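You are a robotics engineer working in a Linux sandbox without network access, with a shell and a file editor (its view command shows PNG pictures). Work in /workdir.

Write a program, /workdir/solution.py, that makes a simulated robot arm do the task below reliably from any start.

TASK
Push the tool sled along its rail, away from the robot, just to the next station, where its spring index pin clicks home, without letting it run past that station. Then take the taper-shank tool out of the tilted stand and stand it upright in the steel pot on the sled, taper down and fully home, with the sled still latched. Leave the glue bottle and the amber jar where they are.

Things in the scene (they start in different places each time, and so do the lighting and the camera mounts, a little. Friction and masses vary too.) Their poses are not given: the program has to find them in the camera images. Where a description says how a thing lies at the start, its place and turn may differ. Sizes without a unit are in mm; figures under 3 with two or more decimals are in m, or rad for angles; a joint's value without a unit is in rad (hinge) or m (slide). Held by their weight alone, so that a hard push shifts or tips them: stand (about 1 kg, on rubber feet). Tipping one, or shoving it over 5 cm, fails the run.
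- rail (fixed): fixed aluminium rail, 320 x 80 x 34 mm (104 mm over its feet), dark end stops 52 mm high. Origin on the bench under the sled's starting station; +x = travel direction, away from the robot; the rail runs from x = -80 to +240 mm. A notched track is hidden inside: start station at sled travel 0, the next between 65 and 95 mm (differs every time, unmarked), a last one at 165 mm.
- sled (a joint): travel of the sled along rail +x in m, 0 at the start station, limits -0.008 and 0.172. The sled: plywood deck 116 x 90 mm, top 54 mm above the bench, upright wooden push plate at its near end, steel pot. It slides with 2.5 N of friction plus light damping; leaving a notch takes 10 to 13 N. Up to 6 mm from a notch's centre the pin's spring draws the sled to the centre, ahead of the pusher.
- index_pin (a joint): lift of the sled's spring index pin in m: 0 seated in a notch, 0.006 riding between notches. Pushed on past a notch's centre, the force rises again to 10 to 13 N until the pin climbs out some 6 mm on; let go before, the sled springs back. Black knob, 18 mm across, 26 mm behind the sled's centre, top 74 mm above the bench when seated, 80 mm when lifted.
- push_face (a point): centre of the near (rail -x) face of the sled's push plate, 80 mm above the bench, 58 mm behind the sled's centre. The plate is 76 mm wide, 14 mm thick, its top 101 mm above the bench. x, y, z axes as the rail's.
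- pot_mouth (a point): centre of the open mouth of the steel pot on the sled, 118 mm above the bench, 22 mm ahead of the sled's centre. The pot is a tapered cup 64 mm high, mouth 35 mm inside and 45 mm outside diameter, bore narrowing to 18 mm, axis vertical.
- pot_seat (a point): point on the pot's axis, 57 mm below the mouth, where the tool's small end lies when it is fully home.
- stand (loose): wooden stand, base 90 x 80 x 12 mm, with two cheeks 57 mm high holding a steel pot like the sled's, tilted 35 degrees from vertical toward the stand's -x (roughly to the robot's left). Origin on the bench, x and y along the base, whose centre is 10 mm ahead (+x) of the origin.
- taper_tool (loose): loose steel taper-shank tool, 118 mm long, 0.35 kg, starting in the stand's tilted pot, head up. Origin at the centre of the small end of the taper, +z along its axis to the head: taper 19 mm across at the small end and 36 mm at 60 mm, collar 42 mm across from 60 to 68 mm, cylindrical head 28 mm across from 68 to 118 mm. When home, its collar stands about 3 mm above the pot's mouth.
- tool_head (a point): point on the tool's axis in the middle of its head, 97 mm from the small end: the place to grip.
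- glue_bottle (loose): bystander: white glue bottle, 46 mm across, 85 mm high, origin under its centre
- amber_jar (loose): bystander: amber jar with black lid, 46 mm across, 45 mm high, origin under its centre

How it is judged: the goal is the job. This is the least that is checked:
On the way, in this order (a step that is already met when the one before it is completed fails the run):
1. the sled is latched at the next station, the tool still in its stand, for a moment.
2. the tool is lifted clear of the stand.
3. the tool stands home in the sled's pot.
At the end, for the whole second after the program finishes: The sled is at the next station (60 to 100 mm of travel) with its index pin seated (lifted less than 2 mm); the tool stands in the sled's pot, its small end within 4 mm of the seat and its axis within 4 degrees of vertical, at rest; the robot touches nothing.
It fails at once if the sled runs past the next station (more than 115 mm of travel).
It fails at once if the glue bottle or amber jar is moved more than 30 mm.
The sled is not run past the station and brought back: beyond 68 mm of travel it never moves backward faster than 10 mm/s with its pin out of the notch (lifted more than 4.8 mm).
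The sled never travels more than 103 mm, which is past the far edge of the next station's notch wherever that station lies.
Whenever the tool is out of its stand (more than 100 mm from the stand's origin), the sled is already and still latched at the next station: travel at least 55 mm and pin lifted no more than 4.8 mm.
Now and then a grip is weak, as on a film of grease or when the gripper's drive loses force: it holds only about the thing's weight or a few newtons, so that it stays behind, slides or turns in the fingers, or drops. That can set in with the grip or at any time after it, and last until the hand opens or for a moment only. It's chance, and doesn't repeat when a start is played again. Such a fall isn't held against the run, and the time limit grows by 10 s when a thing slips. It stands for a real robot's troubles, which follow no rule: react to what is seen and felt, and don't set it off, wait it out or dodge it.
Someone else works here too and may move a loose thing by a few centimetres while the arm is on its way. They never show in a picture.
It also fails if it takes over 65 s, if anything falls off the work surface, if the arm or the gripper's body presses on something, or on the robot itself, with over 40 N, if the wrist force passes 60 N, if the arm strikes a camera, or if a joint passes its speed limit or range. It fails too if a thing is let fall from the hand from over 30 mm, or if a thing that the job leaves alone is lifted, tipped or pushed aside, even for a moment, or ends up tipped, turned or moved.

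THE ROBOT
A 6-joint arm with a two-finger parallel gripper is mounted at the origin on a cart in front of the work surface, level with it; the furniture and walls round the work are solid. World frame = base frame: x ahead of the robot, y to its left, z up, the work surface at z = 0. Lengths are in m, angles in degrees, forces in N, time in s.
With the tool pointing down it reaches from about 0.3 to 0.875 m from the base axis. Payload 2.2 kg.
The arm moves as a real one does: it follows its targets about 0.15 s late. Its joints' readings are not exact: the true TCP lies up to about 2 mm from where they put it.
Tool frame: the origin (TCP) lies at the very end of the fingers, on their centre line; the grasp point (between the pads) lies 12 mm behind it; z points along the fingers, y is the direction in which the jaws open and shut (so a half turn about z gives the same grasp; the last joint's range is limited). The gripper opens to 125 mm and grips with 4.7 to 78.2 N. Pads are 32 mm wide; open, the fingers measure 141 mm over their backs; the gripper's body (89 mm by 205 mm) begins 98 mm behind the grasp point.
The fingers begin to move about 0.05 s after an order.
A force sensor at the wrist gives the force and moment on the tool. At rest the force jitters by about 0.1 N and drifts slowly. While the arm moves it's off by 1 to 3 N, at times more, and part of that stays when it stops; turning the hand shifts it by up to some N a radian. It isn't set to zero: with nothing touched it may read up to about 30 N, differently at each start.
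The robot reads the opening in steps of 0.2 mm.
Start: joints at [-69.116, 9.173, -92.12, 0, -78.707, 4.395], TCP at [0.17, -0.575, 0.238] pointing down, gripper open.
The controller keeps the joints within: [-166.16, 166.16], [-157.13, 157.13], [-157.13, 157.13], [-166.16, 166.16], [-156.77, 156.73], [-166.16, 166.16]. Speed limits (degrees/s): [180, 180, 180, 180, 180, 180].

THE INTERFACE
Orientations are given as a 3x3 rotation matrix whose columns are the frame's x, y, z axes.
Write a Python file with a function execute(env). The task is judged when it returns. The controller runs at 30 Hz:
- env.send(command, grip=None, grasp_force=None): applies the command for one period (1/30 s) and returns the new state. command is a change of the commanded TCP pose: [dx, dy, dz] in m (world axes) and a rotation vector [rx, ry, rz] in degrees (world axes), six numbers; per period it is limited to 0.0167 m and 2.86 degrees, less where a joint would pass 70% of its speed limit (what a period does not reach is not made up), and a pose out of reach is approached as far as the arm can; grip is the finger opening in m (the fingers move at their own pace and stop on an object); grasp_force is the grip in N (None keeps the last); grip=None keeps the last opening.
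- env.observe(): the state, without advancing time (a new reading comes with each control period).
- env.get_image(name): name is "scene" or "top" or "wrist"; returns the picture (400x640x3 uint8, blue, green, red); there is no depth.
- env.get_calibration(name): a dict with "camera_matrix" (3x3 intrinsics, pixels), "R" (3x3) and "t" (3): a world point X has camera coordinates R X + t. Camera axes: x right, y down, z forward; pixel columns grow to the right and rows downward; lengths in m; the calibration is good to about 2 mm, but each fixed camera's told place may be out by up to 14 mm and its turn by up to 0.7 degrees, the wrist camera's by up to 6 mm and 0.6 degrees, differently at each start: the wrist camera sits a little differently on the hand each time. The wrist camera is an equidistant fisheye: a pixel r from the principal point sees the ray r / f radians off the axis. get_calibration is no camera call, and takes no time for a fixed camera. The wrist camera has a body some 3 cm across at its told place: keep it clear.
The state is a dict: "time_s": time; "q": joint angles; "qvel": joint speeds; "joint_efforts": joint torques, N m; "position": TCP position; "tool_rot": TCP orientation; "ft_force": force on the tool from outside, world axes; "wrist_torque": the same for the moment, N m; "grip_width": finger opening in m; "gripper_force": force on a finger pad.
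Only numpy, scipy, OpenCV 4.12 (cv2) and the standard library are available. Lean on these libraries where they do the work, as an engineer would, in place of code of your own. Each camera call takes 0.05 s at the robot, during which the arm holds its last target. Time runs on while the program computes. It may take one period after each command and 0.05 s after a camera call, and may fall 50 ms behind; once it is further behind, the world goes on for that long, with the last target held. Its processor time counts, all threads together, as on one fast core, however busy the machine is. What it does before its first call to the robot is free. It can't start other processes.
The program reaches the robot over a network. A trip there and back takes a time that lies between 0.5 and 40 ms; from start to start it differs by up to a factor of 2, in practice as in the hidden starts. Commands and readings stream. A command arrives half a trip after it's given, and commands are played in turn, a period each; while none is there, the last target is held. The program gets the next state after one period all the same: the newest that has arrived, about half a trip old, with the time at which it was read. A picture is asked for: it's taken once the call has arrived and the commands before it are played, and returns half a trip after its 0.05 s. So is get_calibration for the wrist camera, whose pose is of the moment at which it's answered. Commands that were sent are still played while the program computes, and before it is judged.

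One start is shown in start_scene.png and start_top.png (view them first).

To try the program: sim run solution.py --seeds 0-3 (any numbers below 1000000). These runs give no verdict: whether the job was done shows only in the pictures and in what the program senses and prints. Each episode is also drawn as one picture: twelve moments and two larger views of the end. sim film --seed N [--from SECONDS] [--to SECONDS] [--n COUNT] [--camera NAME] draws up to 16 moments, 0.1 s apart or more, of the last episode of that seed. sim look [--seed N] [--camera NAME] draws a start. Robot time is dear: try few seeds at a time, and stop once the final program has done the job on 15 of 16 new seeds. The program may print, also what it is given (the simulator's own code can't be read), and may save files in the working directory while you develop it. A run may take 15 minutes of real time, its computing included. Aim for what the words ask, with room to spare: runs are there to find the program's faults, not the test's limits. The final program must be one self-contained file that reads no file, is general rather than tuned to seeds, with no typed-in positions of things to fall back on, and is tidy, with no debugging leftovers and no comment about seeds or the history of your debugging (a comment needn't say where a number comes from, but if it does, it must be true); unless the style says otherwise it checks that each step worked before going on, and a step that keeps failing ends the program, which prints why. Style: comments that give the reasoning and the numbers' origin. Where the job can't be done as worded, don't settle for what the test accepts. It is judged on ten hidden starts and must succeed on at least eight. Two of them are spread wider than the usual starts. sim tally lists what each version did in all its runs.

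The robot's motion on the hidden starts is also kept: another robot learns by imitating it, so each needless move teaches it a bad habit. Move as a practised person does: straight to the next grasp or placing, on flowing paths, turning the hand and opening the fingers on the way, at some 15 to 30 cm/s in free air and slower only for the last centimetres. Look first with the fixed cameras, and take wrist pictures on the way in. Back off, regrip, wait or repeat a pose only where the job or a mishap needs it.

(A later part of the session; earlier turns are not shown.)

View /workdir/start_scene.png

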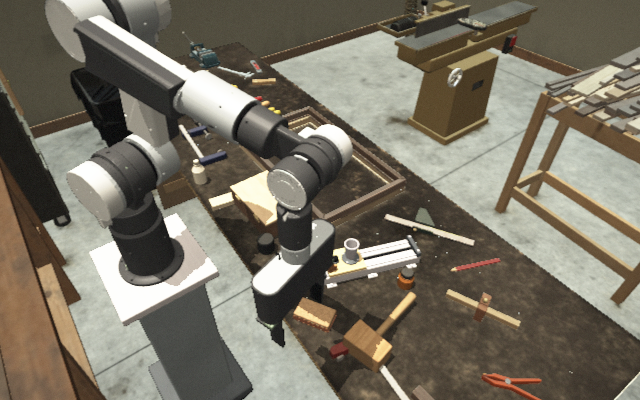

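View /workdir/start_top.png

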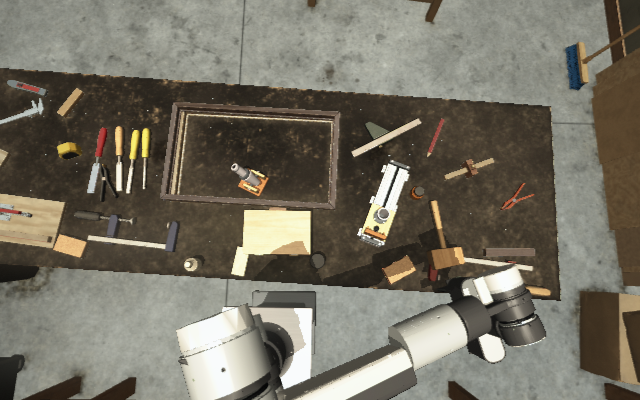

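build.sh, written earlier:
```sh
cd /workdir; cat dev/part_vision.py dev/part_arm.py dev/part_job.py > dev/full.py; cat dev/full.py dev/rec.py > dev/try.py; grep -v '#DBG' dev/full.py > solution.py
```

```bash
cd /workdir && cat dev/part_arm.py dev/part_job.py
```

```bash
cd /workdir && cat dev/part_vision.py; cat dev/build.sh dev/inj.py dev/rec.py dev/pull.py
```

View /workdir/pics/part_1_22.png

```text


# ----------------------------------------------------------------------------------------- arm

RATE = 30
START_JOINTS = np.radians([-69.116, 9.173, -92.12, 0, -78.707, 4.395])
JOINT_LIMITS = np.radians([166.16, 157.13, 157.13, 166.16, 156.73, 166.16])
# Joint axes and the link after each, fitted to the robot's own joint and TCP readings.
AXES = np.array([Z, Y, -Y, Z, -Y, Z])
LINKS = np.array([(0, 0, 0.3396), (0, 0, 0.4041), (0, 0.016, 0.5444), (0, -0.0618, 0),
                  (0, 0, 0.3934), (0, 0, 0)])


def forward(q):
    """TCP positions, orientations and Jacobians for rows of joint angles."""
    p, R, pivots, axes = np.zeros((len(q), 3)), np.eye(3)[None], [], []
    for i, (axis, link) in enumerate(zip(AXES, LINKS)):
        R = R @ Rotation.from_rotvec(q[:, i, None] * axis).as_matrix()
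        pivots.append(p)
        axes.append(R @ axis)
        p = p + R @ link
    pivots, axes = np.stack(pivots, 1), np.stack(axes, 1)
    jacobian = np.concatenate([np.cross(axes, p[:, None] - pivots), axes], 2).swapaxes(1, 2)
    return p, R * (-1, -1, 1), jacobian


def effort(q, routes):
    """Rate routes (lists of hand poses) from joint angles q: the joints' travel, in radians, plus
    a steep penalty for nearing a joint limit, a straight elbow or a straight wrist."""
    routes = np.array(routes)
    q = np.tile(q, (len(routes), 1))
    travel, strain = np.zeros((2, len(routes)))
    for goal in routes.swapaxes(0, 1):
        p0, R0, _ = forward(q)
        turn = Rotation.from_matrix(goal[:, :3, :3] @ R0.swapaxes(1, 2)).as_rotvec()
        steps = 2 + int(max(np.abs(turn).max() / 0.25, np.abs(goal[:, :3, 3] - p0).max() / 0.08))
        q0 = q
        for share in np.r_[np.linspace(0, 1, steps + 1)[1:], 1]:
            p, R, jacobian = forward(q)
            aim = Rotation.from_rotvec(share * turn).as_matrix() @ R0
            error = np.c_[p0 + share * (goal[:, :3, 3] - p0) - p,
                          Rotation.from_matrix(aim @ R.swapaxes(1, 2)).as_rotvec()]
            damped = jacobian @ jacobian.swapaxes(1, 2) + 1e-4 * np.eye(6)
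            q = q + (jacobian.swapaxes(1, 2) @ np.linalg.solve(damped, error[..., None]))[..., 0]
            near = np.c_[np.abs(q) - JOINT_LIMITS + 12 * DEG, q[:, 2] + 35 * DEG,
                         25 * DEG - np.abs(q[:, 4])]
            strain = np.maximum(strain, near.max(1))
        travel += np.linalg.norm(q - q0, axis=1)
    return travel + 20 * strain


class Arm:
    """Streams smooth motion, and takes pictures.

    A lead pose runs in straight lines from goal to goal. The command is the mean of its last
    0.6 s, which rounds the corners, eases every start and stop, and lets a goal change on the
    way. A move returns when the lead arrives, so consecutive moves flow into one another.
    """

    WINDOW = np.hanning(19)[1:-1] / np.hanning(19).sum()
    SPIN = 75 * DEG  # the hand's top turning speed, per second

    def __init__(self, env):
        self.env = env
        self.state = env.observe()
        self.states = deque([self.state], maxlen=RATE)
        p, R, _ = forward(START_JOINTS[None])
        self.command = frame(R[0], p[0])
        self.halt()
        self.opening = self.squeeze = None
        self.watchers = []  # functions called after every period
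        lens = env.get_calibration("wrist")
        self.lens = lens["camera_matrix"]
        self.hand_eye = frame(lens["R"], lens["t"]) @ self.hand  # hand frame to camera frame

    @property
    def hand(self):
        return frame(self.state["tool_rot"], self.state["position"])

    @property
    def time(self):
        return self.state["time_s"]

    @property
    def joints(self):
        return np.radians(self.state["q"])

    def jolt(self):
        """How much the wrist force has changed in 0.3 s: too short for its drift to matter."""
        forces = [s["ft_force"] for s in list(self.states)[-12:]]
        return np.linalg.norm(forces[-1] - np.mean(forces[:4], axis=0))

    def halt(self, at=None):
        """Drop the motion under way and hold the present command, or a pose close to it."""
        self.lead = self.command if at is None else at
        self.trail = deque([self.lead] * len(self.WINDOW), maxlen=len(self.WINDOW))

    def recoil(self, direction):
        """Back off from a bump at once: the arm is stiff, and the command runs ahead of it."""
        self.watchers = []
        self.halt(shifted(self.hand, 6 * MM * direction))
        self.wait(0.2)

    def tick(self):
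        self.trail.append(self.lead)
        mean = np.tensordot(self.WINDOW, np.array(self.trail), 1)
        u, _, vt = np.linalg.svd(mean[:3, :3])
        target = frame(u @ vt, mean[:3, 3])
        shift, turn = difference(self.command, target)
        # The controller forgets what it cuts from a command, so stay inside its limits per period
        # (16.7 mm, 2.86 degrees, and 4.2 degrees at a joint) and catch up afterwards.
        joint_steps = np.linalg.lstsq(forward(self.joints[None])[2][0], np.r_[shift, turn], 1e-4)[0]
        excess = max(1, np.linalg.norm(shift) / (16 * MM), np.linalg.norm(turn) / (2.8 * DEG),
                     np.abs(joint_steps).max() / (3.6 * DEG))
        shift, turn = shift / excess, turn / excess
        self.command = advanced(self.command, shift, turn)
        self.state = self.env.send(np.r_[shift, turn / DEG], self.opening, self.squeeze)
        self.states.append(self.state)
        for watcher in self.watchers:
            watcher()

    def move(self, goal, speed, until=lambda: False):
        """Lead to a pose, or to what a function gives; return whether `until` cut it short."""
        while not until():
            shift, turn = difference(self.lead, goal() if callable(goal) else goal)
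            seconds = max(np.linalg.norm(shift) / speed, np.linalg.norm(turn) / self.SPIN)
            periods = max(round(seconds * RATE), 1)
            self.lead = advanced(self.lead, shift / periods, turn / periods)
            self.tick()
            if periods == 1:
                return False
        return True

    def wait(self, seconds, until=lambda: False):
        for _ in range(round(seconds * RATE)):
            if until():
                return True
            self.tick()
        return until()

    def arrive(self, within=1.5 * MM, until=lambda: False):
        """Let the hand catch up with the lead."""
        self.wait(0.9, lambda: distance(self.hand, self.lead) < within or until())

    def top_view(self):
        image, lens = self.env.get_image("top"), self.env.get_calibration("top")
        return View(image, lens["camera_matrix"], frame(lens["R"], lens["t"]), fisheye=False)

    def wrist_view(self, hide_fingers=True):
        """A wrist picture. It is taken at the start of the call's 0.05 s, so the hand's pose is
        interpolated for that moment."""
        before, then = self.hand, self.time
        image = self.env.get_image("wrist")
        self.state = self.env.observe()
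        share = max(1 - 0.053 / max(self.time - then, 1e-3), -0.1)
        hand = advanced(before, *(share * d for d in difference(before, self.hand)))
        view = View(image, self.lens, self.hand_eye @ np.linalg.inv(hand), fisheye=True)
        view.hand = hand
        if hide_fingers:
            view.cover(hand, fingers(self.state["grip_width"]))
        view.covered[int(view.project(hand, MM * np.array([17, 0, -95]))[1]):] = 1  # the palm
        return view

    def calibrate(self):
        """Correct the wrist camera's told mount: the open pads show where the hand really is."""
        view = self.wrist_view(hide_fingers=False)
        model = Model(pads(self.state["grip_width"]), spacing=2.5 * MM)
        depths = [view.hand @ pose(z * MM * Z) for z in (-6, -3, 0, 3, 6)]
        guesses = view.search(model, depths, grid(12 * MM, 1 * MM, view.hand[:3, :2].T))[:3]
        T, quality = best(fit([view], model, T, (4, 4, 4, 0.5, 0.5, 0.5), reaches=(4, 3, 2, 2))
                          for _, T in guesses)
        print('cal',quality,np.array(difference(np.eye(4),np.linalg.inv(view.hand)@T))*[[1000],[57.3]]) #DBG
        if quality < 0.5:
            return False
        self.hand_eye = view.extrinsic @ T
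        return True


# ----------------------------------------------------------------------------------------- job

FAST, BRISK, NEAR, SLOW = 0.27, 0.17, 0.11, 0.025  # m/s
GRASP_POINT = 12 * MM  # behind the TCP
HALF_PAD = 16 * MM
OPEN = 70 * MM         # 21 mm to spare on either side of the tool's head
SQUEEZE = 75           # N; near the gripper's most, as the steel head turns easily in the pads
CLEARANCE = 0.145      # height at which to pass over things; the sled's pot is 0.118 high
BUMP = 8               # N of sudden force; free motion gives 1 to 3
GOOD_FIT = 0.55        # share of an outline on edges that confirms a thing where it is expected
SURE_FIT = 0.7         # and that identifies the tool elsewhere; clutter reached 0.64 in trials
ATTEMPTS = 6
# Ways to grip a fallen tool, each tried if the one before is blocked: the place on the head, the
# opening (both mm), and a roll about the tool's axis (degrees) to lean away from a neighbour.
BENCH_GRIPS = ((93, 44, 0), (104, 36, 0), (104, 38, 25), (104, 38, -25))


def dbg(name,T,*a): print('%s %s yaw %.1f tilt %.1f'%(name,(T[:3,3]*1000).round(1),np.degrees(np.arctan2(T[1,0],T[0,0])),np.degrees(angle(T[:3,2],Z))),*[round(float(x),3) for x in a]) #DBG
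class Job:
    def __init__(self, env):
        self.arm = Arm(env)
        self.sled = self.stand = self.tool = None  # poses in the world
        self.sled_model = SLED_AT_START
        self.place = "stand"  # where the tool is: "stand", "hand", "pot" or "bench"
        self.held = None      # its pose in the hand
        self.views = []       # of it on the bench, since it came to rest
        self.blocked = 0      # failed grips on the bench

    def run(self):
        self.survey()
        self.index_sled()
        for _ in range(ATTEMPTS):
            try:
                self.pick()
                if self.head_down():
                    self.lay_flat()
                elif self.lift():
                    self.seat()
                else:
                    print(f"{self.arm.time:.1f} s: the grip is weak; gripping again")
                    continue
            except Mishap as mishap:
                print(f"{self.arm.time:.1f} s: {mishap}")
                self.blocked += self.place == "bench"
            self.let_go()
            if self.find_tool():
                print("Done: the sled is latched at the next station and the tool is home in it.")
                return
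        raise Failure(f"the tool is still not home after {ATTEMPTS} attempts")

    def survey(self):
        """Find the rail (pointing away from the robot) and the stand (leaning to its left)."""
        for _ in range(3):
            view = self.arm.top_view()
            self.sled, sled_score = find_from_above(
                view, SLED_AT_START, MM * np.array([-51, 0, 100]), range(-88, 60, 8))
            self.stand, stand_score = find_from_above(
                view, LOADED_STAND, MM * np.array([10, 0, 12]), range(-180, 1, 12))
            dbg('top sled',self.sled,sled_score);dbg('top stand',self.stand,stand_score) #DBG
            if min(sled_score, stand_score) > 0.5:
                break
        else:
            raise Failure("the top camera does not show both the rail and the stand")
        if not any(self.arm.calibrate() for _ in range(3)):
            raise Failure("the wrist camera does not show the finger pads")

    def glances(self, ranges, goal, look):
        """A watcher that looks once as the hand comes within each of the ranges of its goal."""
        ranges = list(ranges)

        def watcher():
            gap = distance(self.arm.hand, goal())
            if ranges and gap < max(ranges):
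                ranges[:] = [r for r in ranges if r <= gap]
                look()
        return watcher

    def come_down(self, goal, up, above, safe, speed):
        """Lead to `above` over a goal, then down onto it against the direction `up`.

        If a picture moves the goal late, line up again first, at least `safe` over it. Returns
        whether the way was free.
        """
        arm, height = self.arm, above

        def goal_moved():
            return distance(goal(), aim) > 7 * MM

        def bumped():
            return distance(arm.hand, aim) < 0.8 * above and arm.jolt() > BUMP

        for _ in range(4):
            arm.move(lambda: shifted(goal(), height * up), FAST)
            aim = goal()
            if not arm.move(goal, speed, lambda: goal_moved() or bumped()):
                return True
            if bumped():
                break
            if difference(goal(), arm.hand)[0] @ up < safe + 20 * MM:
                arm.halt()
            height = max(difference(goal(), arm.lead)[0] @ up, safe)
        arm.recoil(up)
        return False

    # ---- the sled

    def see_sled(self, radius):
        sled, quality = track(self.arm.wrist_view(), self.sled_model, self.sled, radius)
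        dbg('sled',sled,quality,self.arm.time) #DBG
        if quality > GOOD_FIT:
            self.sled = sled
        return quality > GOOD_FIT

    def trim_sled(self, view):
        """The latched sled stays put; only the robot's own error of up to 2 mm changes."""
        sled, quality = fit([view], self.sled_model, self.sled, (1, 1, 0.7, 0.1, 0.1, 0.3), (3, 2))
        dbg('sled trim',sled,quality,self.arm.time) #DBG
        if quality > GOOD_FIT:
            self.sled = sled

    def pusher(self, ahead, height=72 * MM):
        """The shut fingers, upright, with their front edge `ahead` of the push face. At 72 mm they
        cover the plate's upper 29 mm and pass 20 mm over the rail's end stop."""
        return self.sled @ pose((PUSH_FACE - HALF_PAD + ahead, 0, height), np.pi * X)

    def index_sled(self):
        arm = self.arm
        arm.opening = 0
        from_above, sightings = self.sled, []
        arm.watchers = [self.glances((0.2, 0.1), lambda: self.pusher(0),
                                     lambda: sightings.append(self.see_sled(50 * MM)))]
        arm.move(lambda: self.pusher(-40 * MM, 0.13), FAST)
        if not any(sightings):  # The top camera alone may be 3 cm out: too much to go down on.
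            arm.arrive()
            if not self.see_sled(70 * MM):
                raise Failure("the wrist camera does not show the sled")
        # The top camera is out by much the same at the stand.
        self.stand = shifted(self.stand, difference(from_above, self.sled)[0])
        self.tool = self.stand @ STAND_SEAT
        travel = 0
        for _ in range(3):
            arm.move(lambda: self.pusher(-14 * MM), BRISK)
            pushed = self.push(travel)
            start = self.sled @ pose(-travel * X)
            self.sled, self.sled_model = start @ pose(pushed * X), sled_on_rail(pushed)
            # Off the plate and up, which is also the way to the stand; look while leaving.
< truncated lines 325-376 >
...s felt within the next station's range")
        return (origin @ arm.hand)[0, 3]

    # ---- picking the tool up

    def see_tool(self):
        """Update the pose of the tool, which someone may have moved; return whether it was seen."""
        view = self.arm.wrist_view()
        if self.place == "stand":
            stand, quality = track(view, LOADED_STAND, self.stand, 16 * MM)
            if quality < 0.75:
                stand, quality = best([(stand, quality), track(
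                    view, LOADED_STAND, self.stand, 72 * MM, range(-24, 25, 8))])
            dbg('stand',stand,quality,self.arm.time) #DBG
            if quality > 0.45:  # A picture blurred by speed still beats the top camera's.
                self.stand, self.tool = stand, stand @ STAND_SEAT
        elif self.place == "bench":
            tool, quality = track_fallen(view, self.tool, 32 * MM)
            dbg('fallen',tool,quality,self.arm.time) #DBG
            if quality > SURE_FIT:
                # Several views fix its height and slope better than one, unless it has rolled on.
                self.views.append(view)
                joint, joint_quality = fit(self.views[-3:], TOOL, tool, LYING)
                self.tool = squared(joint) if joint_quality > 0.85 * quality else tool
        else:
            _, quality = find_in_pot(view, self.tool)
        return quality > GOOD_FIT

    def head_down(self):
        """Whether the fallen tool is propped so steeply that no upright hand could seat it."""
        return self.place == "bench" and angle(self.tool[:3, 2], Z) > 108 * DEG

    def choose_grip(self):
        """The hand's pose in the tool's frame, and the opening to come with.

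        The jaws shut level, so the hand may lean less than the tool does. In a pot it grips along
        the axis as far as reach allows; on the bench it stays near upright, over the clutter.
        """
        tilt = angle(self.tool[:3, 2], Z) / DEG
        spot, opening, leans, spins = pose(TOOL_HEAD * Z), OPEN, range(35, -1, -5), (0, 180)
        if self.place == "pot":
            leans, spins = (tilt,), range(0, 360, 30)
        elif self.place == "bench":
            if self.blocked >= len(BENCH_GRIPS):
                raise Failure("the fallen tool lies where the fingers cannot get at it")
            along, width, roll = BENCH_GRIPS[self.blocked]
            spot, opening = pose(along * MM * Z, roll * DEG * Z), width * MM
            # Within 83 degrees of its axis, or the wrist would come down to the bench at the pot.
            leans = (15, 7, 0) if self.head_down() else np.maximum((15, 7, 0), tilt - 83)
        choices = [(lean, spin) for lean in leans for spin in spins]
        grips = [spot @ pose(turn=(180 + tilt - lean) * DEG * Y)
                 @ pose(GRASP_POINT * Z, spin * DEG * Z) for lean, spin in choices]
        hands = [self.tool @ grip for grip in grips]
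        costs = effort(self.arm.joints, [[shifted(hand, 85 * MM * Z), hand, self.way_out(hand)[-1]]
                                         for hand in hands])
        for i, (lean, spin) in enumerate(choices):
            hides_taper = self.place == "bench" and spin == 0  # behind the palm, from the camera
            costs[i] += 0.04 * (leans[0] - lean) + hides_taper
        if self.place == "bench" and costs.min() > 10:  # some 20 degrees into a joint's margin
            raise Failure("the fallen tool lies out of the arm's reach")
        print('grip',choices[costs.argmin()],costs.min().round(2)) #DBG
        return grips[costs.argmin()], opening

    def way_out(self, hand):
        """Poses that draw the tool free, along its axis if in a pot, and raise it for the carry."""
        if self.place == "bench":
            draw = -30 * MM * hand[:3, 2]
        else:
            draw = (POT_DEPTH + 8 * MM) * self.tool[:3, 2]
        rise = max(CLEARANCE - self.tool[2, 3], 0.21 - hand[2, 3]) - draw[2]
        return [shifted(hand, draw), shifted(hand, draw + max(rise, 0) * Z)]

    def pick(self):
        arm = self.arm
        grip, arm.opening = self.choose_grip()
        arm.squeeze = SQUEEZE

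        def goal():
            hand = self.tool @ grip
            lowest = hand[2, 3] - np.abs(hand[2, :2]) @ (HALF_PAD, 25 * MM)
            return shifted(hand, max(3 * MM - lowest, 0) * Z)  # keep the fingertips off the bench

        def look():
            last = 0.04 < distance(arm.hand, goal()) < 0.07
            if not self.see_tool() and last and not self.see_tool():
                raise Mishap("the tool is no longer to be seen where it was")

        # The last look comes just before the fingertips reach the tool's top.
        arm.watchers = [self.glances((0.17, 0.11, 0.065), goal, look)]
        if self.place == "bench":  # slowly from the clutter's height on, as it may be in the way
            up = -goal()[:3, 2]
            above, safe, speed = 0.095 / up[2], 0.08 / up[2], 0.035
        else:
            up, above, safe, speed = Z, 0.085, 0.055, NEAR
        around_it = distance(arm.hand, goal()) < 40 * MM  # still, after a weak grip
        if not (around_it or self.come_down(goal, up, above, safe, speed)):
            raise Mishap("the way down to the tool is blocked")
        aim = goal()
        for _ in range(2 * RATE):
            arm.move(goal, speed, lambda: distance(goal(), aim) > 15 * MM)
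            if distance(goal(), aim) > 15 * MM or arm.jolt() > BUMP:
                arm.recoil(up)
                raise Mishap("the way down to the tool is blocked")
            if distance(arm.hand, goal()) < 4 * MM and distance(arm.command, goal()) < 1 * MM:
                break
        arm.watchers = []
        arm.opening = 0
        arm.wait(0.6, lambda: arm.state["gripper_force"] > 0.8 * SQUEEZE)
        print('gripped',round(arm.time,2),arm.state['grip_width'],arm.state['gripper_force']) #DBG
        if abs(arm.state["grip_width"] - 28 * MM) > 4 * MM:
            raise Mishap("the fingers did not close on the tool's head")
        # The pads centre the tool and square it to the jaws.
        tool = np.linalg.inv(arm.hand) @ self.tool
        axis = unit(tool[:3, 2] * (1, 0, 1))
        self.held = frame(np.c_[np.cross(Y, axis), Y, axis], tool[:3, 3] * (1, 0, 1))

    def lay_flat(self):
        """Draw a propped tool off its support by the head, lightly enough for it to pivot."""
        arm = self.arm
        arm.squeeze = 15
        away = unit(self.tool[:3, 2] * (1, 1, 0))
        goal = shifted(arm.lead, 60 * MM * away + 5 * MM * Z)
        if arm.move(goal, 0.04, lambda: arm.jolt() > BUMP):
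            arm.recoil(-away)
        arm.arrive(3 * MM)

    # ---- carrying and seating it

    def still_held(self):
        if self.arm.state["grip_width"] < 22 * MM:
            self.place = "hand"
            raise Mishap("the tool slipped out of the fingers")

    def see_held(self):
        """Update the tool's pose in the hand; return the view, with hand and tool masked out."""
        view = self.arm.wrist_view(hide_fingers=False)
        jaws = fingers(self.arm.state["grip_width"])
        view.screen = Model(jaws, spacing=1), view.hand
        tool, quality = find_in_hand(view, view.hand @ self.held)
        dbg('held',np.linalg.inv(view.hand)@tool,quality,self.arm.time,self.arm.state['gripper_force']) #DBG
        if quality > GOOD_FIT:
            self.held = np.linalg.inv(view.hand) @ tool
        view.cover(view.hand, jaws + placed(self.held, TAPER + HEAD))
        return view

    def lift(self):
        """Draw the tool out and up. If the grip proves weak in the first centimetres, set the tool
        down again, open, and return False."""
        arm = self.arm
        head = TOOL_HEAD * Z
        gripped, head_in_hand, looked = arm.hand, apply(self.held, head), False

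        def slipping():
            nonlocal looked
            risen = distance(arm.hand, gripped)
            if not looked and risen > 12 * MM:
                looked = True
                self.see_held()
                return np.linalg.norm(apply(self.held, head) - head_in_hand) > 7 * MM
            return risen < 25 * MM and arm.state["gripper_force"] < 0.7 * SQUEEZE

        arm.watchers = [self.still_held]
        drawn, raised = self.way_out(arm.lead)
        if not (arm.move(drawn, 0.14, slipping) or arm.move(raised, FAST, slipping)):
            self.place = "hand"
            return True
        arm.halt()
        arm.wait(0.2)
        back = difference(arm.hand, gripped)[0]
        if back[2] < -4 * MM:
            self.see_held()
            height = (apply(arm.hand @ self.held, head) - apply(self.tool, head))[2]
            if height > 4 * MM:
                arm.move(shifted(arm.lead, min(height / -back[2], 1) * back), 0.05)
                arm.arrive(3 * MM)
        self.open()
        return False

    def seat(self):
        arm = self.arm

        def holding(height, yaw):
            """The hand's pose that has the tool upright, `height` over its seat."""
            return self.sled @ POT_SEAT @ pose(height * Z, yaw * DEG * Z) @ np.linalg.inv(self.held)

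        def look():
            view = self.see_held()
            if distance(view.hand, holding(0, yaw)) < 0.1:
                self.trim_sled(view)

        yaws = np.arange(0, 360, 20)
        costs = effort(arm.joints, [[arm.lead, holding(95 * MM, y), holding(0, y)] for y in yaws])
        yaw = yaws[costs.argmin()]
        print('yaw',yaw,costs.min().round(2)) #DBG
        for _ in range(3):
            # The last look comes with the tip still some 25 mm above the pot's mouth.
            arm.watchers = [self.still_held,
                            self.glances((0.17, 0.085), lambda: holding(0, yaw), look)]
            if (self.come_down(lambda: holding(14 * MM, yaw), Z, 83 * MM, 63 * MM, NEAR)
                    and self.feel_home(lambda: holding(-12 * MM, yaw))):
                dbg('tip',np.linalg.inv(self.sled@POT_SEAT)@arm.hand@self.held,arm.time) #DBG
                self.place = "pot"
                return
            print(f"{arm.time:.1f} s: the tool did not meet its seat; lining it up again")
            arm.move(holding(95 * MM, yaw), NEAR)
            arm.arrive(5 * MM)
        raise Failure("the tool does not go into the pot")

    def feel_home(self, goal):
        """Lower the last centimetre until the pot takes the tool's weight; return whether it did.

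        Sideways the arm is springy enough for the taper to centre it. Pressing harder would only
        wedge the tool; once let go, it settles by its own weight.
        """
        arm = self.arm
        carried = deque(maxlen=6)

        def height():
            return (arm.hand @ self.held)[2, 3] - (self.sled @ POT_SEAT)[2, 3]

        def landed():
            force = arm.state["ft_force"][2]
            if height() > 13 * MM or not carried:
                carried.append(force)
                return arm.jolt() > BUMP
            return force - np.median(carried) > 4  # N: its 3.4 N weight, and a little

        felt = arm.move(goal, SLOW, landed) or arm.wait(0.6, landed)
        arm.halt(shifted(arm.command, (arm.hand[2, 3] - arm.command[2, 3]) * Z))
        if felt:
            return height() < 20 * MM
        self.see_held()  # A weak grip gives way instead of pressing.
        return abs(height()) < 5 * MM

    # ---- finding where it has ended up

    def open(self):
        arm = self.arm
        arm.watchers = []
        arm.halt()
        if arm.opening == 0:  # Close to the bench, neighbours may be in the way of the fingers.
            arm.opening = OPEN if arm.hand[2, 3] > 0.095 else 38 * MM
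            arm.wait(0.3, lambda: arm.state["grip_width"] > 34 * MM)

    def let_go(self):
        """Stop, open, and rise to 35 mm over the top of a tool standing in the sled's pot."""
        arm = self.arm
        self.open()
        up = -arm.hand[:3, 2] if self.place == "bench" else Z
        if arm.lead[2, 3] < 0.215:
            arm.move(shifted(arm.lead, (0.215 - arm.lead[2, 3]) / up[2] * up), BRISK)
        arm.arrive(3 * MM)

    def find_tool(self):
        """Find the tool after letting go of it or losing it; return whether it is home.

        Two looks from where the hand is give a falling tool time to land. Only then does the hand
        go to look from higher up, and from around that spot.
        """
        arm = self.arm
        here = arm.hand[:2, 3]
        for vantage in (None, None, (0, 0), (0.05, 0.2), (0.05, -0.2), (-0.15, 0), (0.2, 0)):
            if vantage is not None:
                spot = here + vantage
                spot *= np.clip(np.linalg.norm(spot), 0.36, 0.72) / np.linalg.norm(spot)
                arm.opening = 0.125
                arm.move(pose(np.r_[spot, 0.28], np.arctan2(spot[1], spot[0]) * Z)
                         @ pose(turn=np.pi * X), FAST)
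                arm.arrive(3 * MM)
            view = arm.wrist_view()
            if distance(view.hand, self.sled) < 0.4:
                self.trim_sled(view)
                seat = self.sled @ POT_SEAT
                tool, quality = find_in_pot(view, seat)
                dbg('in pot',np.linalg.inv(seat)@tool,quality,arm.time) #DBG
                if quality > (GOOD_FIT if self.place == "pot" else SURE_FIT):
                    self.place, self.tool = "pot", tool
                    return tool[2, 3] - seat[2, 3] < 3 * MM and angle(tool[:3, 2], Z) < 3 * DEG
            if distance(view.hand, self.stand) < 0.4:
                stand, _ = track(view, LOADED_STAND, self.stand, 72 * MM, range(-24, 25, 8))
                tool, quality = find_in_pot(view, stand @ STAND_SEAT)
                dbg('in stand',np.linalg.inv(stand@STAND_SEAT)@tool,quality,arm.time) #DBG
                if quality > SURE_FIT:
                    self.place, self.stand, self.tool = "stand", stand, tool
                    return False
            tool, quality = find_fallen(view, arm.hand[:3, 3], 0.32)
            if tool is not None: dbg('on bench',tool,quality,arm.time) #DBG
            if quality > SURE_FIT and self.wait_for_rest(tool, view):
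                return False
        raise Failure("the tool is lost: it is in neither pot and not seen on the bench")

    def wait_for_rest(self, tool, view):
        """Follow a fallen tool until it stops rolling; return whether it stayed in sight."""
        for _ in range(20):
            self.arm.wait(0.15)
            before, view = tool, self.arm.wrist_view()
            tool, quality = track_fallen(view, before, 40 * MM)
            dbg('  rest',tool,quality,self.arm.time) #DBG
            if quality < SURE_FIT:
                return False
            heads = [view.project(T, TOOL_HEAD * Z) for T in (before, tool)]
            if np.linalg.norm(heads[1] - heads[0]) < 1:
                break
        self.place, self.tool, self.views = "bench", tool, [view]
        return True


def execute(env):
    try:
        Job(env).run()
    except Failure as why:
        print("Stopped:", why)
```

```text
"""Index the tool sled to its next station, then move the taper tool into the sled's pot.

The top camera finds the rail and the stand roughly. Wrist pictures taken on the way in refine
them, by fitting the outlines of solid models to the picture's edges. The click of the index pin
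and the seating of the taper are felt with the wrist force sensor.

Poses are 4x4 matrices, in metres and radians; the solid models are dimensioned in mm.
"""
from collections import deque

import cv2
import numpy as np
from scipy.spatial.transform import Rotation

cv2.setNumThreads(1)  # All threads' processor time is charged, so more of them gain nothing.

MM = 1e-3
DEG = np.pi / 180
X, Y, Z = np.eye(3)


class Failure(Exception):
    """A step kept failing; the program ends."""


class Mishap(Exception):
    """The tool is not where it should be; the program looks for it and tries again."""


# ------------------------------------------------------------------------------------ geometry

def pose(position=(0, 0, 0), turn=(0, 0, 0)):
    T = np.eye(4)
    T[:3, :3] = cv2.Rodrigues(np.array(turn, float))[0]
    T[:3, 3] = position
    return T


def frame(R, position):
    T = pose(position)
    T[:3, :3] = R
    return T


def shifted(T, offset):
    """T moved by an offset in world axes."""
    return pose(offset) @ T


def apply(T, points):
    return points @ T[:3, :3].T + T[:3, 3]


def unit(v):
    return v / np.linalg.norm(v, axis=-1, keepdims=True)


def difference(A, B):
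    """Shift and rotation vector, in world axes, that lead from pose A to pose B."""
    return B[:3, 3] - A[:3, 3], Rotation.from_matrix(B[:3, :3] @ A[:3, :3].T).as_rotvec()


def advanced(T, shift, turn):
    return frame(pose(turn=turn)[:3, :3] @ T[:3, :3], T[:3, 3] + shift)


def distance(A, B):
    return np.linalg.norm(A[:3, 3] - B[:3, 3])


def angle(a, b):
    return np.arccos(np.clip(unit(a) @ unit(b), -1, 1))


def turns(T, degrees, axis=Z):
    """T turned about one of its own axes by each of the angles."""
    return [T @ pose(turn=a * DEG * axis) for a in degrees]


def grid(radius, step, axes=(X, Y)):
    """Offsets on a square grid that fill a disc."""
    ticks = step * np.arange(-int(radius / step), int(radius / step) + 1)
    a, b = (v.ravel() for v in np.meshgrid(ticks, ticks))
    return (np.c_[a, b] @ np.array(axes))[np.hypot(a, b) <= radius]


# -------------------------------------------------------------------------------- solid models
# A solid is convex: a lower and an upper ring of corners, and the colour class it shows.

ORANGE, STEEL, BLACK = 8, 9, 10  # Layers of View.cues; 0 to 7 are edge directions.


def box(x, y, z, colour=None):
    ring = [(x[0], y[0]), (x[1], y[0]), (x[1], y[1]), (x[0], y[1])]
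    return MM * np.array([[(a, b, h) for a, b in ring] for h in z], float), colour


def cone(z, diameters, colour=None):
    a = np.arange(24) * np.pi / 12
    rings = [np.c_[d / 2 * np.cos(a), d / 2 * np.sin(a), np.full(24, h)]
             for h, d in zip(z, diameters)]
    return MM * np.array(rings), colour


def placed(T, solids):
    return [(apply(T, rings), colour) for rings, colour in solids]


class Model:
    """Points sampled on the edges and faces of some solids, and which of them an eye can see."""

    def __init__(self, solids, spacing=4 * MM):
        edges, planes, spots, self.first_plane = [], [], [], []
        random = np.random.default_rng(0)
        for (low, high), colour in solids:
            low2, high2 = np.roll(low, -1, 0), np.roll(high, -1, 0)
            side = unit(np.cross(low2 - low, high - low))
            up = np.tile(unit(np.cross(low[1] - low[0], low[2] - low[1])), (len(low), 1))
            edges += [np.stack(e, 1) for e in ((low, low2, side, -up), (high, high2, side, up),
                                               (low, high, side, np.roll(side, 1, 0)))]
            normals = np.vstack([side, -up[0], up[0]])
            self.first_plane.append(sum(map(len, planes)))
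            planes.append(np.c_[normals, (normals * np.vstack([low, low[0], high[0]])).sum(1)])
            if colour is not None:
                # Any point inside a convex solid projects into that solid's patch of picture.
                mix = random.dirichlet(np.full(2 * len(low), 1.5 / len(low)), 40)
                spots.append(np.c_[mix @ np.vstack([low, high]),
                                   np.full((40, 2), (colour, len(planes) - 1))])
        self.planes = np.vstack(planes)
        self.spots = np.vstack(spots)
        start, end, face1, face2 = np.vstack(edges).swapaxes(0, 1)
        length = np.linalg.norm(end - start, axis=1)
        counts = np.where(length < 1 * MM, 0, np.ceil(length / spacing)).astype(int)
        i = np.repeat(np.arange(len(counts)), counts)
        share = np.concatenate([(np.arange(c) + 0.5) / max(c, 1) for c in counts])
        self.points = start[i] + (end - start)[i] * share[:, None]
        self.tangents, self.face1, self.face2 = unit(end - start)[i], face1[i], face2[i]

    def blocked(self, points, eye):
        """For each point and solid, whether the solid (shrunk by 0.2 mm) hides the point."""
        height = points @ self.planes[:, :3].T - self.planes[:, 3] + 0.2 * MM
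        rate = unit(eye - points) @ self.planes[:, :3].T + 1e-12
        crossing = -height / rate
        enter = np.maximum.reduceat(np.where(rate < 0, crossing, 0), self.first_plane, 1)
        leave = np.minimum.reduceat(np.where(rate > 0, crossing, 9), self.first_plane, 1)
        return leave > enter.clip(0)

    def outline(self, eye, most=400):
        """Visible points, with their tangents, on the silhouettes of the solids."""
        sight = eye - self.points
        i = np.flatnonzero(((sight * self.face1).sum(1) > 0) != ((sight * self.face2).sum(1) > 0))
        i = i[::1 + len(i) // most]
        i = i[~self.blocked(self.points[i], eye).any(1)]
        return self.points[i], self.tangents[i]

    def patches(self, eye):
        """Visible points in the coloured solids, with their colour classes."""
        spots = self.spots[::2]
        blocked = self.blocked(spots[:, :3], eye)
        blocked[np.arange(len(spots)), spots[:, 4].astype(int)] = False
        spots = spots[~blocked.any(1)]
        return spots[:, :3], spots[:, 3].astype(int)


# Dimensions are the task's. Those it does not give (such as the grooves, the pot's flange, the
# cheeks, the seat in the stand, the hole in the tool's head, the pads) come from wrist pictures.
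POT_SEAT = pose((22 * MM, 0, 61 * MM))                       # in the sled's frame
STAND_SEAT = pose((25 * MM, 0, 41 * MM), -35 * DEG * Y)      # in the stand's frame
POT_DEPTH = 57 * MM
TOOL_HEAD, TOOL_LENGTH = 97 * MM, 118 * MM
PUSH_FACE = -58 * MM
POT = [cone((-7, 57), (27, 45), STEEL)]
# Only silhouettes are matched, so rims and marks are added as thin discs, and the head is split
# at the two edges of its dark groove.
HEAD = [cone((60, 68), (42, 42)), cone((68, 68.1), (41.5, 41.5)),
        cone((68, 106.8), (28, 28), STEEL), cone((106.8, 109.2), (28, 28)),
        cone((109.2, 118), (28, 28)), cone((118, 118.1), (27.5, 27.5)),
        cone((118, 118.2), (13.4, 13.4), BLACK)]
TAPER = [cone((0, 60), (19, 36), STEEL), cone((-0.1, 0), (18.5, 18.5))]


def sled_on_rail(travel):
    """The sled and its rail in the sled's frame."""
    rail = [box((-80, 240), (-40, 40), (0, 34), STEEL),
            box((-68, 228), (-5.6, 5.6), (34, 34.1), BLACK),
            box((-80, -68), (-40, 40), (34, 52)), box((228, 240), (-40, 40), (34, 52))]
    sled = [box((-58, 58), (-45, 45), (41, 54)), box((-58, -44), (-38, 38), (54, 101), ORANGE)]
    knob = [cone((56, 74), (18, 18), BLACK)]
    pot = POT + [cone((-7, -3), (53, 53)), cone((57, 57.1), (35, 35))]
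    return Model(placed(pose(-travel * X), rail) + sled + placed(pose(-26 * MM * X), knob)
                 + placed(POT_SEAT, pot), spacing=6 * MM)


def pads(width):
    """The black finger pads in the hand's frame, as the wrist camera sees them."""
    y = width / 2 / MM + 0.5
    return [box((-15.5, 15.5), side, (-65.5, -2), BLACK) for side in ((y, y + 2.6), (-y - 2.6, -y))]


def fingers(width):
    """The fingers in the hand's frame, a little oversize: wedges that thicken toward the palm."""
    y = width / 2 / MM
    root, tip = (box((-17, 17), (y, y + thickness), (-85, 0))[0] for thickness in (28, 9))
    finger = [(np.array([root[0], tip[1]]), BLACK)]
    return finger + placed(pose(turn=np.pi * Z), finger)


STAND_BODY = [box((-35, 55), (-40, 40), (1, 12), ORANGE), box((-7, 47), (24.6, 33.6), (12, 57)),
              box((-7, 47), (-33.6, -24.6), (12, 57))]
LOADED_STAND = Model(STAND_BODY + placed(STAND_SEAT, POT + HEAD))
TOOL = Model(TAPER + HEAD, spacing=3 * MM)
TOOL_TOP = Model(HEAD, spacing=3 * MM)
TOOL_FACE = Model(HEAD[-2:])
SLED_AT_START = sled_on_rail(0)


# -------------------------------------------------------------------------------------- vision

def ramp(value, low, high):
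    return np.clip((value - low) / (high - low), 0, 1)


class View:
    """One picture with its camera; `extrinsic` takes world points to camera coordinates."""

    def __init__(self, image, camera_matrix, extrinsic, fisheye):
        self.focal, self.centre = camera_matrix[0, 0], camera_matrix[:2, 2]
        self.extrinsic, self.fisheye = extrinsic, fisheye
        self.eye = np.linalg.inv(extrinsic)[:3, 3]
        blue, green, red = cv2.split(image.astype(np.float32))
        total = blue + green + red + 24
        # Two channels, brightness and warmth. A shadow's edge hardly shows in the second, which
        # separates wood from steel and from the bench; the square root evens out sun and shade.
        self.light = np.sqrt(total / 765)
        self.warmth = (red - blue) / (total + 60)
        self.tones = cv2.GaussianBlur(cv2.merge([2 * self.light, 4 * self.warmth]), (0, 0), 0.6)
        self.covered = np.zeros(image.shape[:2], np.uint8)
        self.covered[[0, -1]] = self.covered[:, [0, -1]] = 1
        self.screen = None  # (model, pose) of something that hides only what lies behind it
        self._cues = None

    def project(self, T, points):
        return np.stack(self._pixels(*np.moveaxis(apply(self.extrinsic @ T, points), -1, 0)), -1)

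    def _pixels(self, x, y, z):
        if self.fisheye:
            r = np.sqrt(x * x + y * y) + 1e-9
            scale = float(self.focal) * np.arctan2(r, z) / r
        else:
            scale = float(self.focal) / z
        return x * scale + float(self.centre[0]), y * scale + float(self.centre[1])

    def cover(self, T, solids):
        """Leave out the part of the picture that some solids hide."""
        for rings, _ in solids:
            corners = np.round(self.project(T, np.vstack(rings))).astype(np.int32)
            cv2.fillConvexPoly(self.covered, cv2.convexHull(corners), 1)
        self._cues = None

    def at(self, layer, pixels):
        u, v = np.round(pixels).astype(int).T
        return layer[v.clip(0, layer.shape[0] - 1), u.clip(0, layer.shape[1] - 1)]

    def outline(self, model, T, most=400):
        """A model's visible outline: points in its own frame, their pixels and normals."""
        points, tangents = model.outline(apply(np.linalg.inv(T), self.eye), most)
        if self.screen:
            screen, to_screen = self.screen[0], np.linalg.inv(self.screen[1])
            free = ~screen.blocked(apply(to_screen @ T, points), apply(to_screen, self.eye)).any(1)
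            points, tangents = points[free], tangents[free]
        pixels = self.project(T, points)
        along = unit(self.project(T, points + 0.1 * MM * tangents) - pixels)
        return points, pixels, along[:, ::-1] * (1, -1)

    @property
    def cues(self):
        """Layers from 0 to 1 for the coarse search: edges in 8 directions, then colour classes."""
        if self._cues is None:
            shrink = 2 if self.fisheye else 1  # Things look over twice as large from the wrist.
            tones, light, warmth, covered = (
                a[::shrink, ::shrink] for a in (self.tones, self.light, self.warmth, self.covered))
            tones = np.ascontiguousarray(tones)
            gx, gy = (cv2.split(cv2.Sobel(tones, -1, *d, scale=1 / 8)) for d in ((1, 0), (0, 1)))
            xx, yy, xy = (a[0] * b[0] + a[1] * b[1] for a, b in ((gx, gx), (gy, gy), (gx, gy)))
            strength = ramp(np.sqrt(xx + yy), 0.03, 0.12)
            direction = cv2.phase(xx - yy, 2 * xy)  # twice the angle of the edge's normal
            cos, sin = cv2.polarToCart(strength, direction)
            layers = [cv2.blur(np.maximum(2 * (float(np.cos(a)) * cos + float(np.sin(a)) * sin)
                                          - strength, 0), (2, 2)) for a in np.arange(8) * np.pi / 4]
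            layers = [cv2.dilate(layer, None, anchor=(1, 1)) for layer in layers]
            layers += [ramp(warmth, 0.13, 0.22),
                       ramp(-warmth, -0.10, -0.05) * ramp(light, 0.55, 0.68),
                       ramp(-light, -0.70, -0.55) * ramp(-warmth, -0.10, -0.05)]
            self._cues = np.stack(layers)
            self._cues[:, covered > 0] = 0.3  # what an arbitrary spot in clutter scores
            self._cues[:, [0, -1]] = self._cues[:, :, [0, -1]] = 0.3
        return self._cues

    def search(self, model, poses, offsets, places=1):
        """Try each pose at each offset; return (score, pose) for its best places, best first."""
        _, rows, columns = self.cues.shape
        shrink = self.covered.shape[0] / rows
        shifts = (offsets @ self.extrinsic[:3, :3].T).astype(np.float32)
        found = []
        for T in poses:
            points, _, normals = self.outline(model, T, most=130)
            layers = np.round(np.arctan2(normals[:, 1], normals[:, 0]) * 8 / np.pi).astype(int) % 8
            spots, colours = model.patches(apply(np.linalg.inv(T), self.eye))
            # Edges weigh 0.6 in all; the colour classes share the rest equally.
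            weights = np.r_[np.full(len(points), 0.6) / len(points),
                            0.4 / (len(set(colours)) * np.bincount(colours)[colours])]
            seen = apply(self.extrinsic @ T, np.vstack([points, spots])).astype(np.float32)
            u, v = self._pixels(*(shifts[:, k, None] + seen[:, k] for k in range(3)))
            u = (u / shrink + 0.5).astype(np.int32).clip(0, columns - 1)
            v = (v / shrink + 0.5).astype(np.int32).clip(0, rows - 1)
            index = (np.r_[layers, colours].astype(np.int32) * rows + v) * columns + u
            scores = np.einsum("ij,j->i", self.cues.take(index), weights.astype(np.float32))
            for _ in range(places):
                offset = offsets[scores.argmax()]
                found.append((scores.max(), shifted(T, offset)))
                scores[np.linalg.norm(offsets - offset, axis=1) < 30 * MM] = 0
        return sorted(found, key=lambda hit: -hit[0])

    def edges(self, model, T, reach):
        """Match the outline to the nearest clear edges within `reach` pixels.

        Returns the matched points, their normals, the edges' pixels, and how many were in view.
        """
        points, pixels, normals = self.outline(model, T)
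        keep = self.at(self.covered, pixels) == 0
        points, pixels, normals = points[keep], pixels[keep], normals[keep]
        if not len(points):
            return points, normals, pixels, 0
        steps = np.arange(-reach - 1, reach + 1.1, 0.5)
        across = (pixels[:, None] + normals[:, None] * steps[:, None]).astype(np.float32)
        profile = cv2.remap(self.tones, across, None, cv2.INTER_LINEAR)
        slope = np.linalg.norm(profile[:, 2:] - profile[:, :-2], axis=2)
        before, here, after, steps = slope[:, :-2], slope[:, 1:-1], slope[:, 2:], steps[2:-2]
        merit = (np.minimum(here, 0.15) * ((here >= before) & (here >= after) & (here > 0.035))
                 * np.exp(-0.5 * (steps / (0.6 * reach)) ** 2))
        peak = np.arange(len(points)), merit.argmax(1)
        curve = np.minimum(before[peak] - 2 * here[peak] + after[peak], -1e-6)
        offset = steps[peak[1]] + 0.25 * (before[peak] - after[peak]) / curve  # parabola's peak
        ok = merit[peak] > 0
        return points[ok], normals[ok], (pixels + normals * offset[:, None])[ok], len(points)


def fit(views, model, T, spread, reaches=(5, 3, 2)):
    """Refine a model's pose on the edges in some views, by robust Gauss-Newton steps.

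    `spread` is how far the pose may be out along and about its own axes (mm, degrees).
    Returns the pose and the share of the outline that then lies within a pixel of an edge.
    """
    spread = np.array(spread) * np.repeat((MM, DEG), 3)

    def moved(x):
        return T @ pose(x[:3] * spread[:3], x[3:] * spread[3:])

    def misses(x, matches):
        return np.concatenate([((view.project(moved(x), points) - edge) * normals).sum(1)
                               for view, (points, normals, edge, _) in zip(views, matches)])

    x = np.zeros(6)
    for reach in reaches:
        matches = [view.edges(model, moved(x), reach) for view in views]
        miss = misses(x, matches)
        slopes = np.stack([misses(x + 1e-3 * e, matches) - miss for e in np.eye(6)], 1) / 1e-3
        for _ in range(4):
            # Cauchy weights. Neighbouring points err together, so each counts for a quarter.
            weighted = slopes.T * 0.25 / (1 + (miss / (0.3 * reach)) ** 2)
            step = -np.linalg.solve(weighted @ slopes + np.eye(6), weighted @ miss + x)
            x, miss = x + step, miss + slopes @ step
    in_view = sum(match[3] for match in matches)
    return moved(x), np.sum(np.abs(miss) < 1) / max(in_view, 40)


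def best(fits):
    return max(fits, key=lambda result: result[1])


# A thing on the bench can slide and turn; its height and level are out only by the robot's errors.
ON_BENCH = (20, 20, 1.5, 0.3, 0.3, 10)


def level(T):
    """T put flat on the bench."""
    return pose(T[:3, 3] * (1, 1, 0), np.arctan2(T[1, 0], T[0, 0]) * Z)


def squared(tool):
    """A leaning tool's frame, turned about its axis as in the stand: y level, x rising."""
    y = unit(np.cross(tool[:3, 2], Z))
    return frame(np.c_[np.cross(y, tool[:3, 2]), y, tool[:3, 2]], tool[:3, 3])


def find_from_above(view, model, orange_part, yaws):
    """Find a thing anywhere in the arm's reach. Its orange wood narrows down where to try."""
    spots = grid(0.95, 8 * MM)
    spots = spots[(spots[:, 0] > 0.2) & (np.linalg.norm(spots, axis=1) > 0.28)]
    orange = cv2.dilate(view.cues[ORANGE], np.ones((7, 7)))
    spots = spots[view.at(orange, view.project(pose(orange_part[2] * Z), spots)) > 0.3]
    if not len(spots):
        return None, 0
    middle = np.median(spots, axis=0)
    poses = [T @ pose(-orange_part * (1, 1, 0)) for T in turns(pose(middle), yaws)]
    found = []
    for _, T in view.search(model, poses, spots - middle)[:3]:
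        found += view.search(model, turns(T, (-4, 0, 4)), grid(12 * MM, 3 * MM))
    score, T = max(found, key=lambda hit: hit[0])
    return fit([view], model, T, ON_BENCH, reaches=(2, 2))[0], score


def track(view, model, T, radius, yaws=(0,)):
    """Find a thing that stands on the bench within `radius` of T."""
    _, guess = view.search(model, turns(level(T), yaws), grid(radius, 4 * MM))[0]
    return fit([view], model, guess, ON_BENCH)


def shows_hole(view, tool):
    """Whether the black hole in the tool's top is there, as far as this view can tell."""
    if angle(view.eye - apply(tool, TOOL_LENGTH * Z), tool[:3, 2]) > 65 * DEG:
        return True
    a = np.arange(16) * np.pi / 8
    hole, face = (np.median(view.at(view.light, view.project(
        tool, MM * np.c_[r * np.cos(a), r * np.sin(a), np.full(16, 118)]))) for r in (4, 10.5))
    return hole < 0.88 * face


def find_in_pot(view, seat):
    """The tool's pose and fit, if it stands in the pot with this seat, home or caught higher up."""
    _, guess = view.search(TOOL_TOP, [seat], np.arange(0, 24, 2)[:, None] * MM * seat[:3, 2])[0]
    tool, quality = best(fit([view], TOOL_TOP, T, (1, 1, 2, 2, 2, 0), reaches=(4, 3, 2))
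                         for T in (seat, guess))
    return tool, quality * shows_hole(view, tool)


def support(view, model, T):
    """Outline points that lie on an edge, less the number that chance would put there.

    Unlike a share, this does not favour a pose that shows little of the model.
    """
    points, normals, edge, in_view = view.edges(model, T, 2)
    miss = ((view.project(T, points) - edge) * normals).sum(1)
    return np.sum(np.exp(-0.5 * miss ** 2)) - 0.35 * in_view


def find_in_hand(view, expected):
    """The held tool's pose. Between flat pads it can slide and turn only in their plane.

    Seen nearly end-on, its depth is hard to judge, so the expected pose is only trimmed, unless
    another one fits clearly better.
    """
    kept = fit([view], TOOL, expected, (0.7, 1, 0.4, 0.3, 0.5, 0), reaches=(3, 2))
    if kept[1] > 0.78:
        return kept
    # It may have slipped. Find its top face, then try depths along that line of sight, and turns.
    to_top, from_top = pose(TOOL_LENGTH * Z), pose(-TOOL_LENGTH * Z)
    faces = [T @ from_top for T in turns(expected @ to_top, (-30, 0, 30), Y)]
    _, T = view.search(TOOL_FACE, faces, grid(42 * MM, 2 * MM, view.hand[:3, [0, 2]].T))[0]
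    top = fit([view], TOOL_FACE, T, (3, 1, 3, 0.3, 0.3, 0), reaches=(3, 2))[0] @ to_top
    top[:3, :3] = expected[:3, :3]
    sight = unit(top[:3, 3] - view.eye)
    guesses = [shifted(T, depth * MM * sight) @ from_top
               for T in turns(top, range(-48, 49, 4), Y) for depth in (-8, 0, 8)]
    guesses.sort(key=lambda T: -support(view, TOOL, T))
    fits = [fit([view], TOOL, T, (3, 1, 3, 0.3, 2, 0), reaches=(3, 2, 2)) for T in guesses[:4]]
    slipped = max(fits, key=lambda result: support(view, TOOL, result[0]))
    clearly_better = support(view, TOOL, slipped[0]) > 1.15 * support(view, TOOL, kept[0])
    return slipped if clearly_better else kept


LYING = (10, 10, 10, 8, 8, 0)  # how far a first sighting of the fallen tool may be out


def find_fallen(view, around, radius):
    """The tool lying on the bench, on something low or against it, within `radius` of a point."""
    found = []
    steel = cv2.resize(view.cues[STEEL], view.covered.shape[::-1])
    # The head's height in mm (flat on the bench, the collar holds it at 21) and the axis's slope.
    for height, slope in ((20, 0), (20, -30), (55, 0), (70, 30), (95, 0)):
        centre = pose(around * (1, 1, 0) + height * MM * Z)
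        spots = grid(radius, 7 * MM)
        spots = spots[view.at(steel, view.project(centre, spots)) > 0.4]
        if len(spots):
            poses = [T @ pose(turn=(slope - 90) * DEG * Y) @ pose(-TOOL_HEAD * Z)
                     for T in turns(centre, range(0, 360, 15))]
            found += [fit([view], TOOL, T, LYING)[0]
                      for _, T in view.search(TOOL, poses, spots, places=4)[:15]]
    found.sort(key=lambda T: -support(view, TOOL, T))
    return best([track_fallen(view, T, 12 * MM) for T in found[:3]] + [(None, 0)])


def track_fallen(view, T, radius):
    """The fallen tool near T. One picture tells its slope poorly, so several slopes are tried."""
    to_collar, from_collar = pose(64 * MM * Z), pose(-64 * MM * Z)
    fits = []
    for sloped in turns(squared(T) @ to_collar, (-24, -12, 0, 12, 24), Y):
        poses = [swung @ from_collar for swung in turns(sloped, (-8, 0, 8), X)]
        _, guess = view.search(TOOL, poses, grid(radius, 4 * MM))[0]
        fits.append(fit([view], TOOL, guess, LYING, reaches=(5, 4, 3, 2)))
    T, quality = max(fits, key=lambda result: support(view, TOOL, result[0]))
    return squared(T), quality
cd /workdir; cat dev/part_vision.py dev/part_arm.py dev/part_job.py > dev/full.py; cat dev/full.py dev/rec.py > dev/try.py; grep -v '#DBG' dev/full.py > solution.py
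cat dev/try.py dev/inj.py > dev/try_inject.py

import json
_send=_Rec.send
def _inj(s,c,g=None,f=None):
    if not hasattr(s,'rng'):
        s.cfg=json.load(open('dev/inj.json'));s.rng=np.random.default_rng(int(abs(s.cal['top'][0]['t'][0])*1e6)+s.cfg['salt']);s.t0=None;s.over=False
        s.delay=s.rng.uniform(*s.cfg['delay']);s.dur=s.rng.uniform(*s.cfg['dur']);print('INJ',s.cfg['mode'],round(s.delay,2),round(s.dur,2))
    st=s.env.observe()
    if s.t0 is None and st['gripper_force']>50 and st['grip_width']>.02: s.t0=st['time_s']+s.delay
    if s.t0 is not None and g: s.over=True
    on=s.t0 is not None and s.t0<st['time_s']<s.t0+s.dur and not s.over
    if on:
        if s.cfg['mode']=='drop': g=.031
        else: f=4.7
    st=_send(s,c,g,f)
    if on and s.cfg['mode']=='grease': st=dict(st,gripper_force=SQUEEZE)
    return st
_Rec.send=_inj
_see=Job.see_tool
def _moved(job):
    # a wrong belief just before a picture is, to the program, a stand that was moved
    cfg=json.load(open('dev/inj.json'));job.n=getattr(job,'n',0)+1;r=job.arm.env.rng
    if cfg.get('move') and not hasattr(job,'k'):
        job.k=int(r.integers(1,4));a=r.uniform(0,6.28);job.err=pose((.04*np.cos(a),.04*np.sin(a),0),r.uniform(-.25,.25)*Z);print('MOVE at look',job.k,job.err[:2,3])
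    ok=_see(job)
    if cfg.get('move') and job.n<job.k:
        job.true=job.stand;job.stand=job.stand@job.err if job.n==1 or True else job.stand;job.tool=job.stand@STAND_SEAT
    return ok
Job.see_tool=_moved

_execute=execute
class _Rec:
    def __init__(s,env): s.env=env;s.log=[];s.pics=[];s.cal={}
    def observe(s): return s.env.observe()
    def send(s,c,g=None,f=None):
        st=s.env.send(c,grip=g,grasp_force=f);s.log.append((st,np.array(c),g,f));return st
    def get_image(s,n):
        a=s.env.observe();im=s.env.get_image(n);s.pics.append((n,im,a,s.env.observe()));return im
    def get_calibration(s,n):
        c=s.env.get_calibration(n);s.cal[n]=(c,s.env.observe());return c
def execute(env):
    import pickle,os
    np.set_printoptions(precision=2,suppress=True,linewidth=170)
    r=_Rec(env)
    try:_execute(r)
    finally:
        n=len([f for f in os.listdir('data') if f.startswith('run_')])
        fn='data/run_%d_%d.pkl'%(n,abs(r.cal['top'][0]['t'][0])*1e6%1000);pickle.dump((r.log,r.pics,r.cal),open(fn,'wb'));print(fn)
from plot import *
np.set_printoptions(precision=1,suppress=True,linewidth=200)
for run in (sys.argv[1:] or [0]+list(range(5,32))):
    log,pics,cal=load(run);g=lambda k:np.array([l[0][k] for l in log]);F=g('ft_force');t=g('time_s');w=g('grip_width');G=g('gripper_force');P=g('position');R=g('tool_rot')
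    for i in np.flatnonzero((G[1:]>40)&(G[:-1]<40)&(w[1:]>.02))+1:
        if abs(P[i,2]-.11)>.02 or i+26>len(t):continue
        a=unit(P[i+24]-P[i]) if np.linalg.norm(P[i+24]-P[i])>.01 else -R[i][:,2]
        d=F[i-1:i+26]-F[i-6:i-2].mean(0);ax=d@a;lat=np.linalg.norm(d-np.outer(ax,a),axis=1)
        print(run,'%.1f'%t[i],'press %.1f pull %.1f after %.1f lat %.1f'%(ax.max(),ax.min(),ax[-5:].mean(),lat[:18].max()),ax[1:22:1].round(0).astype(int))
```

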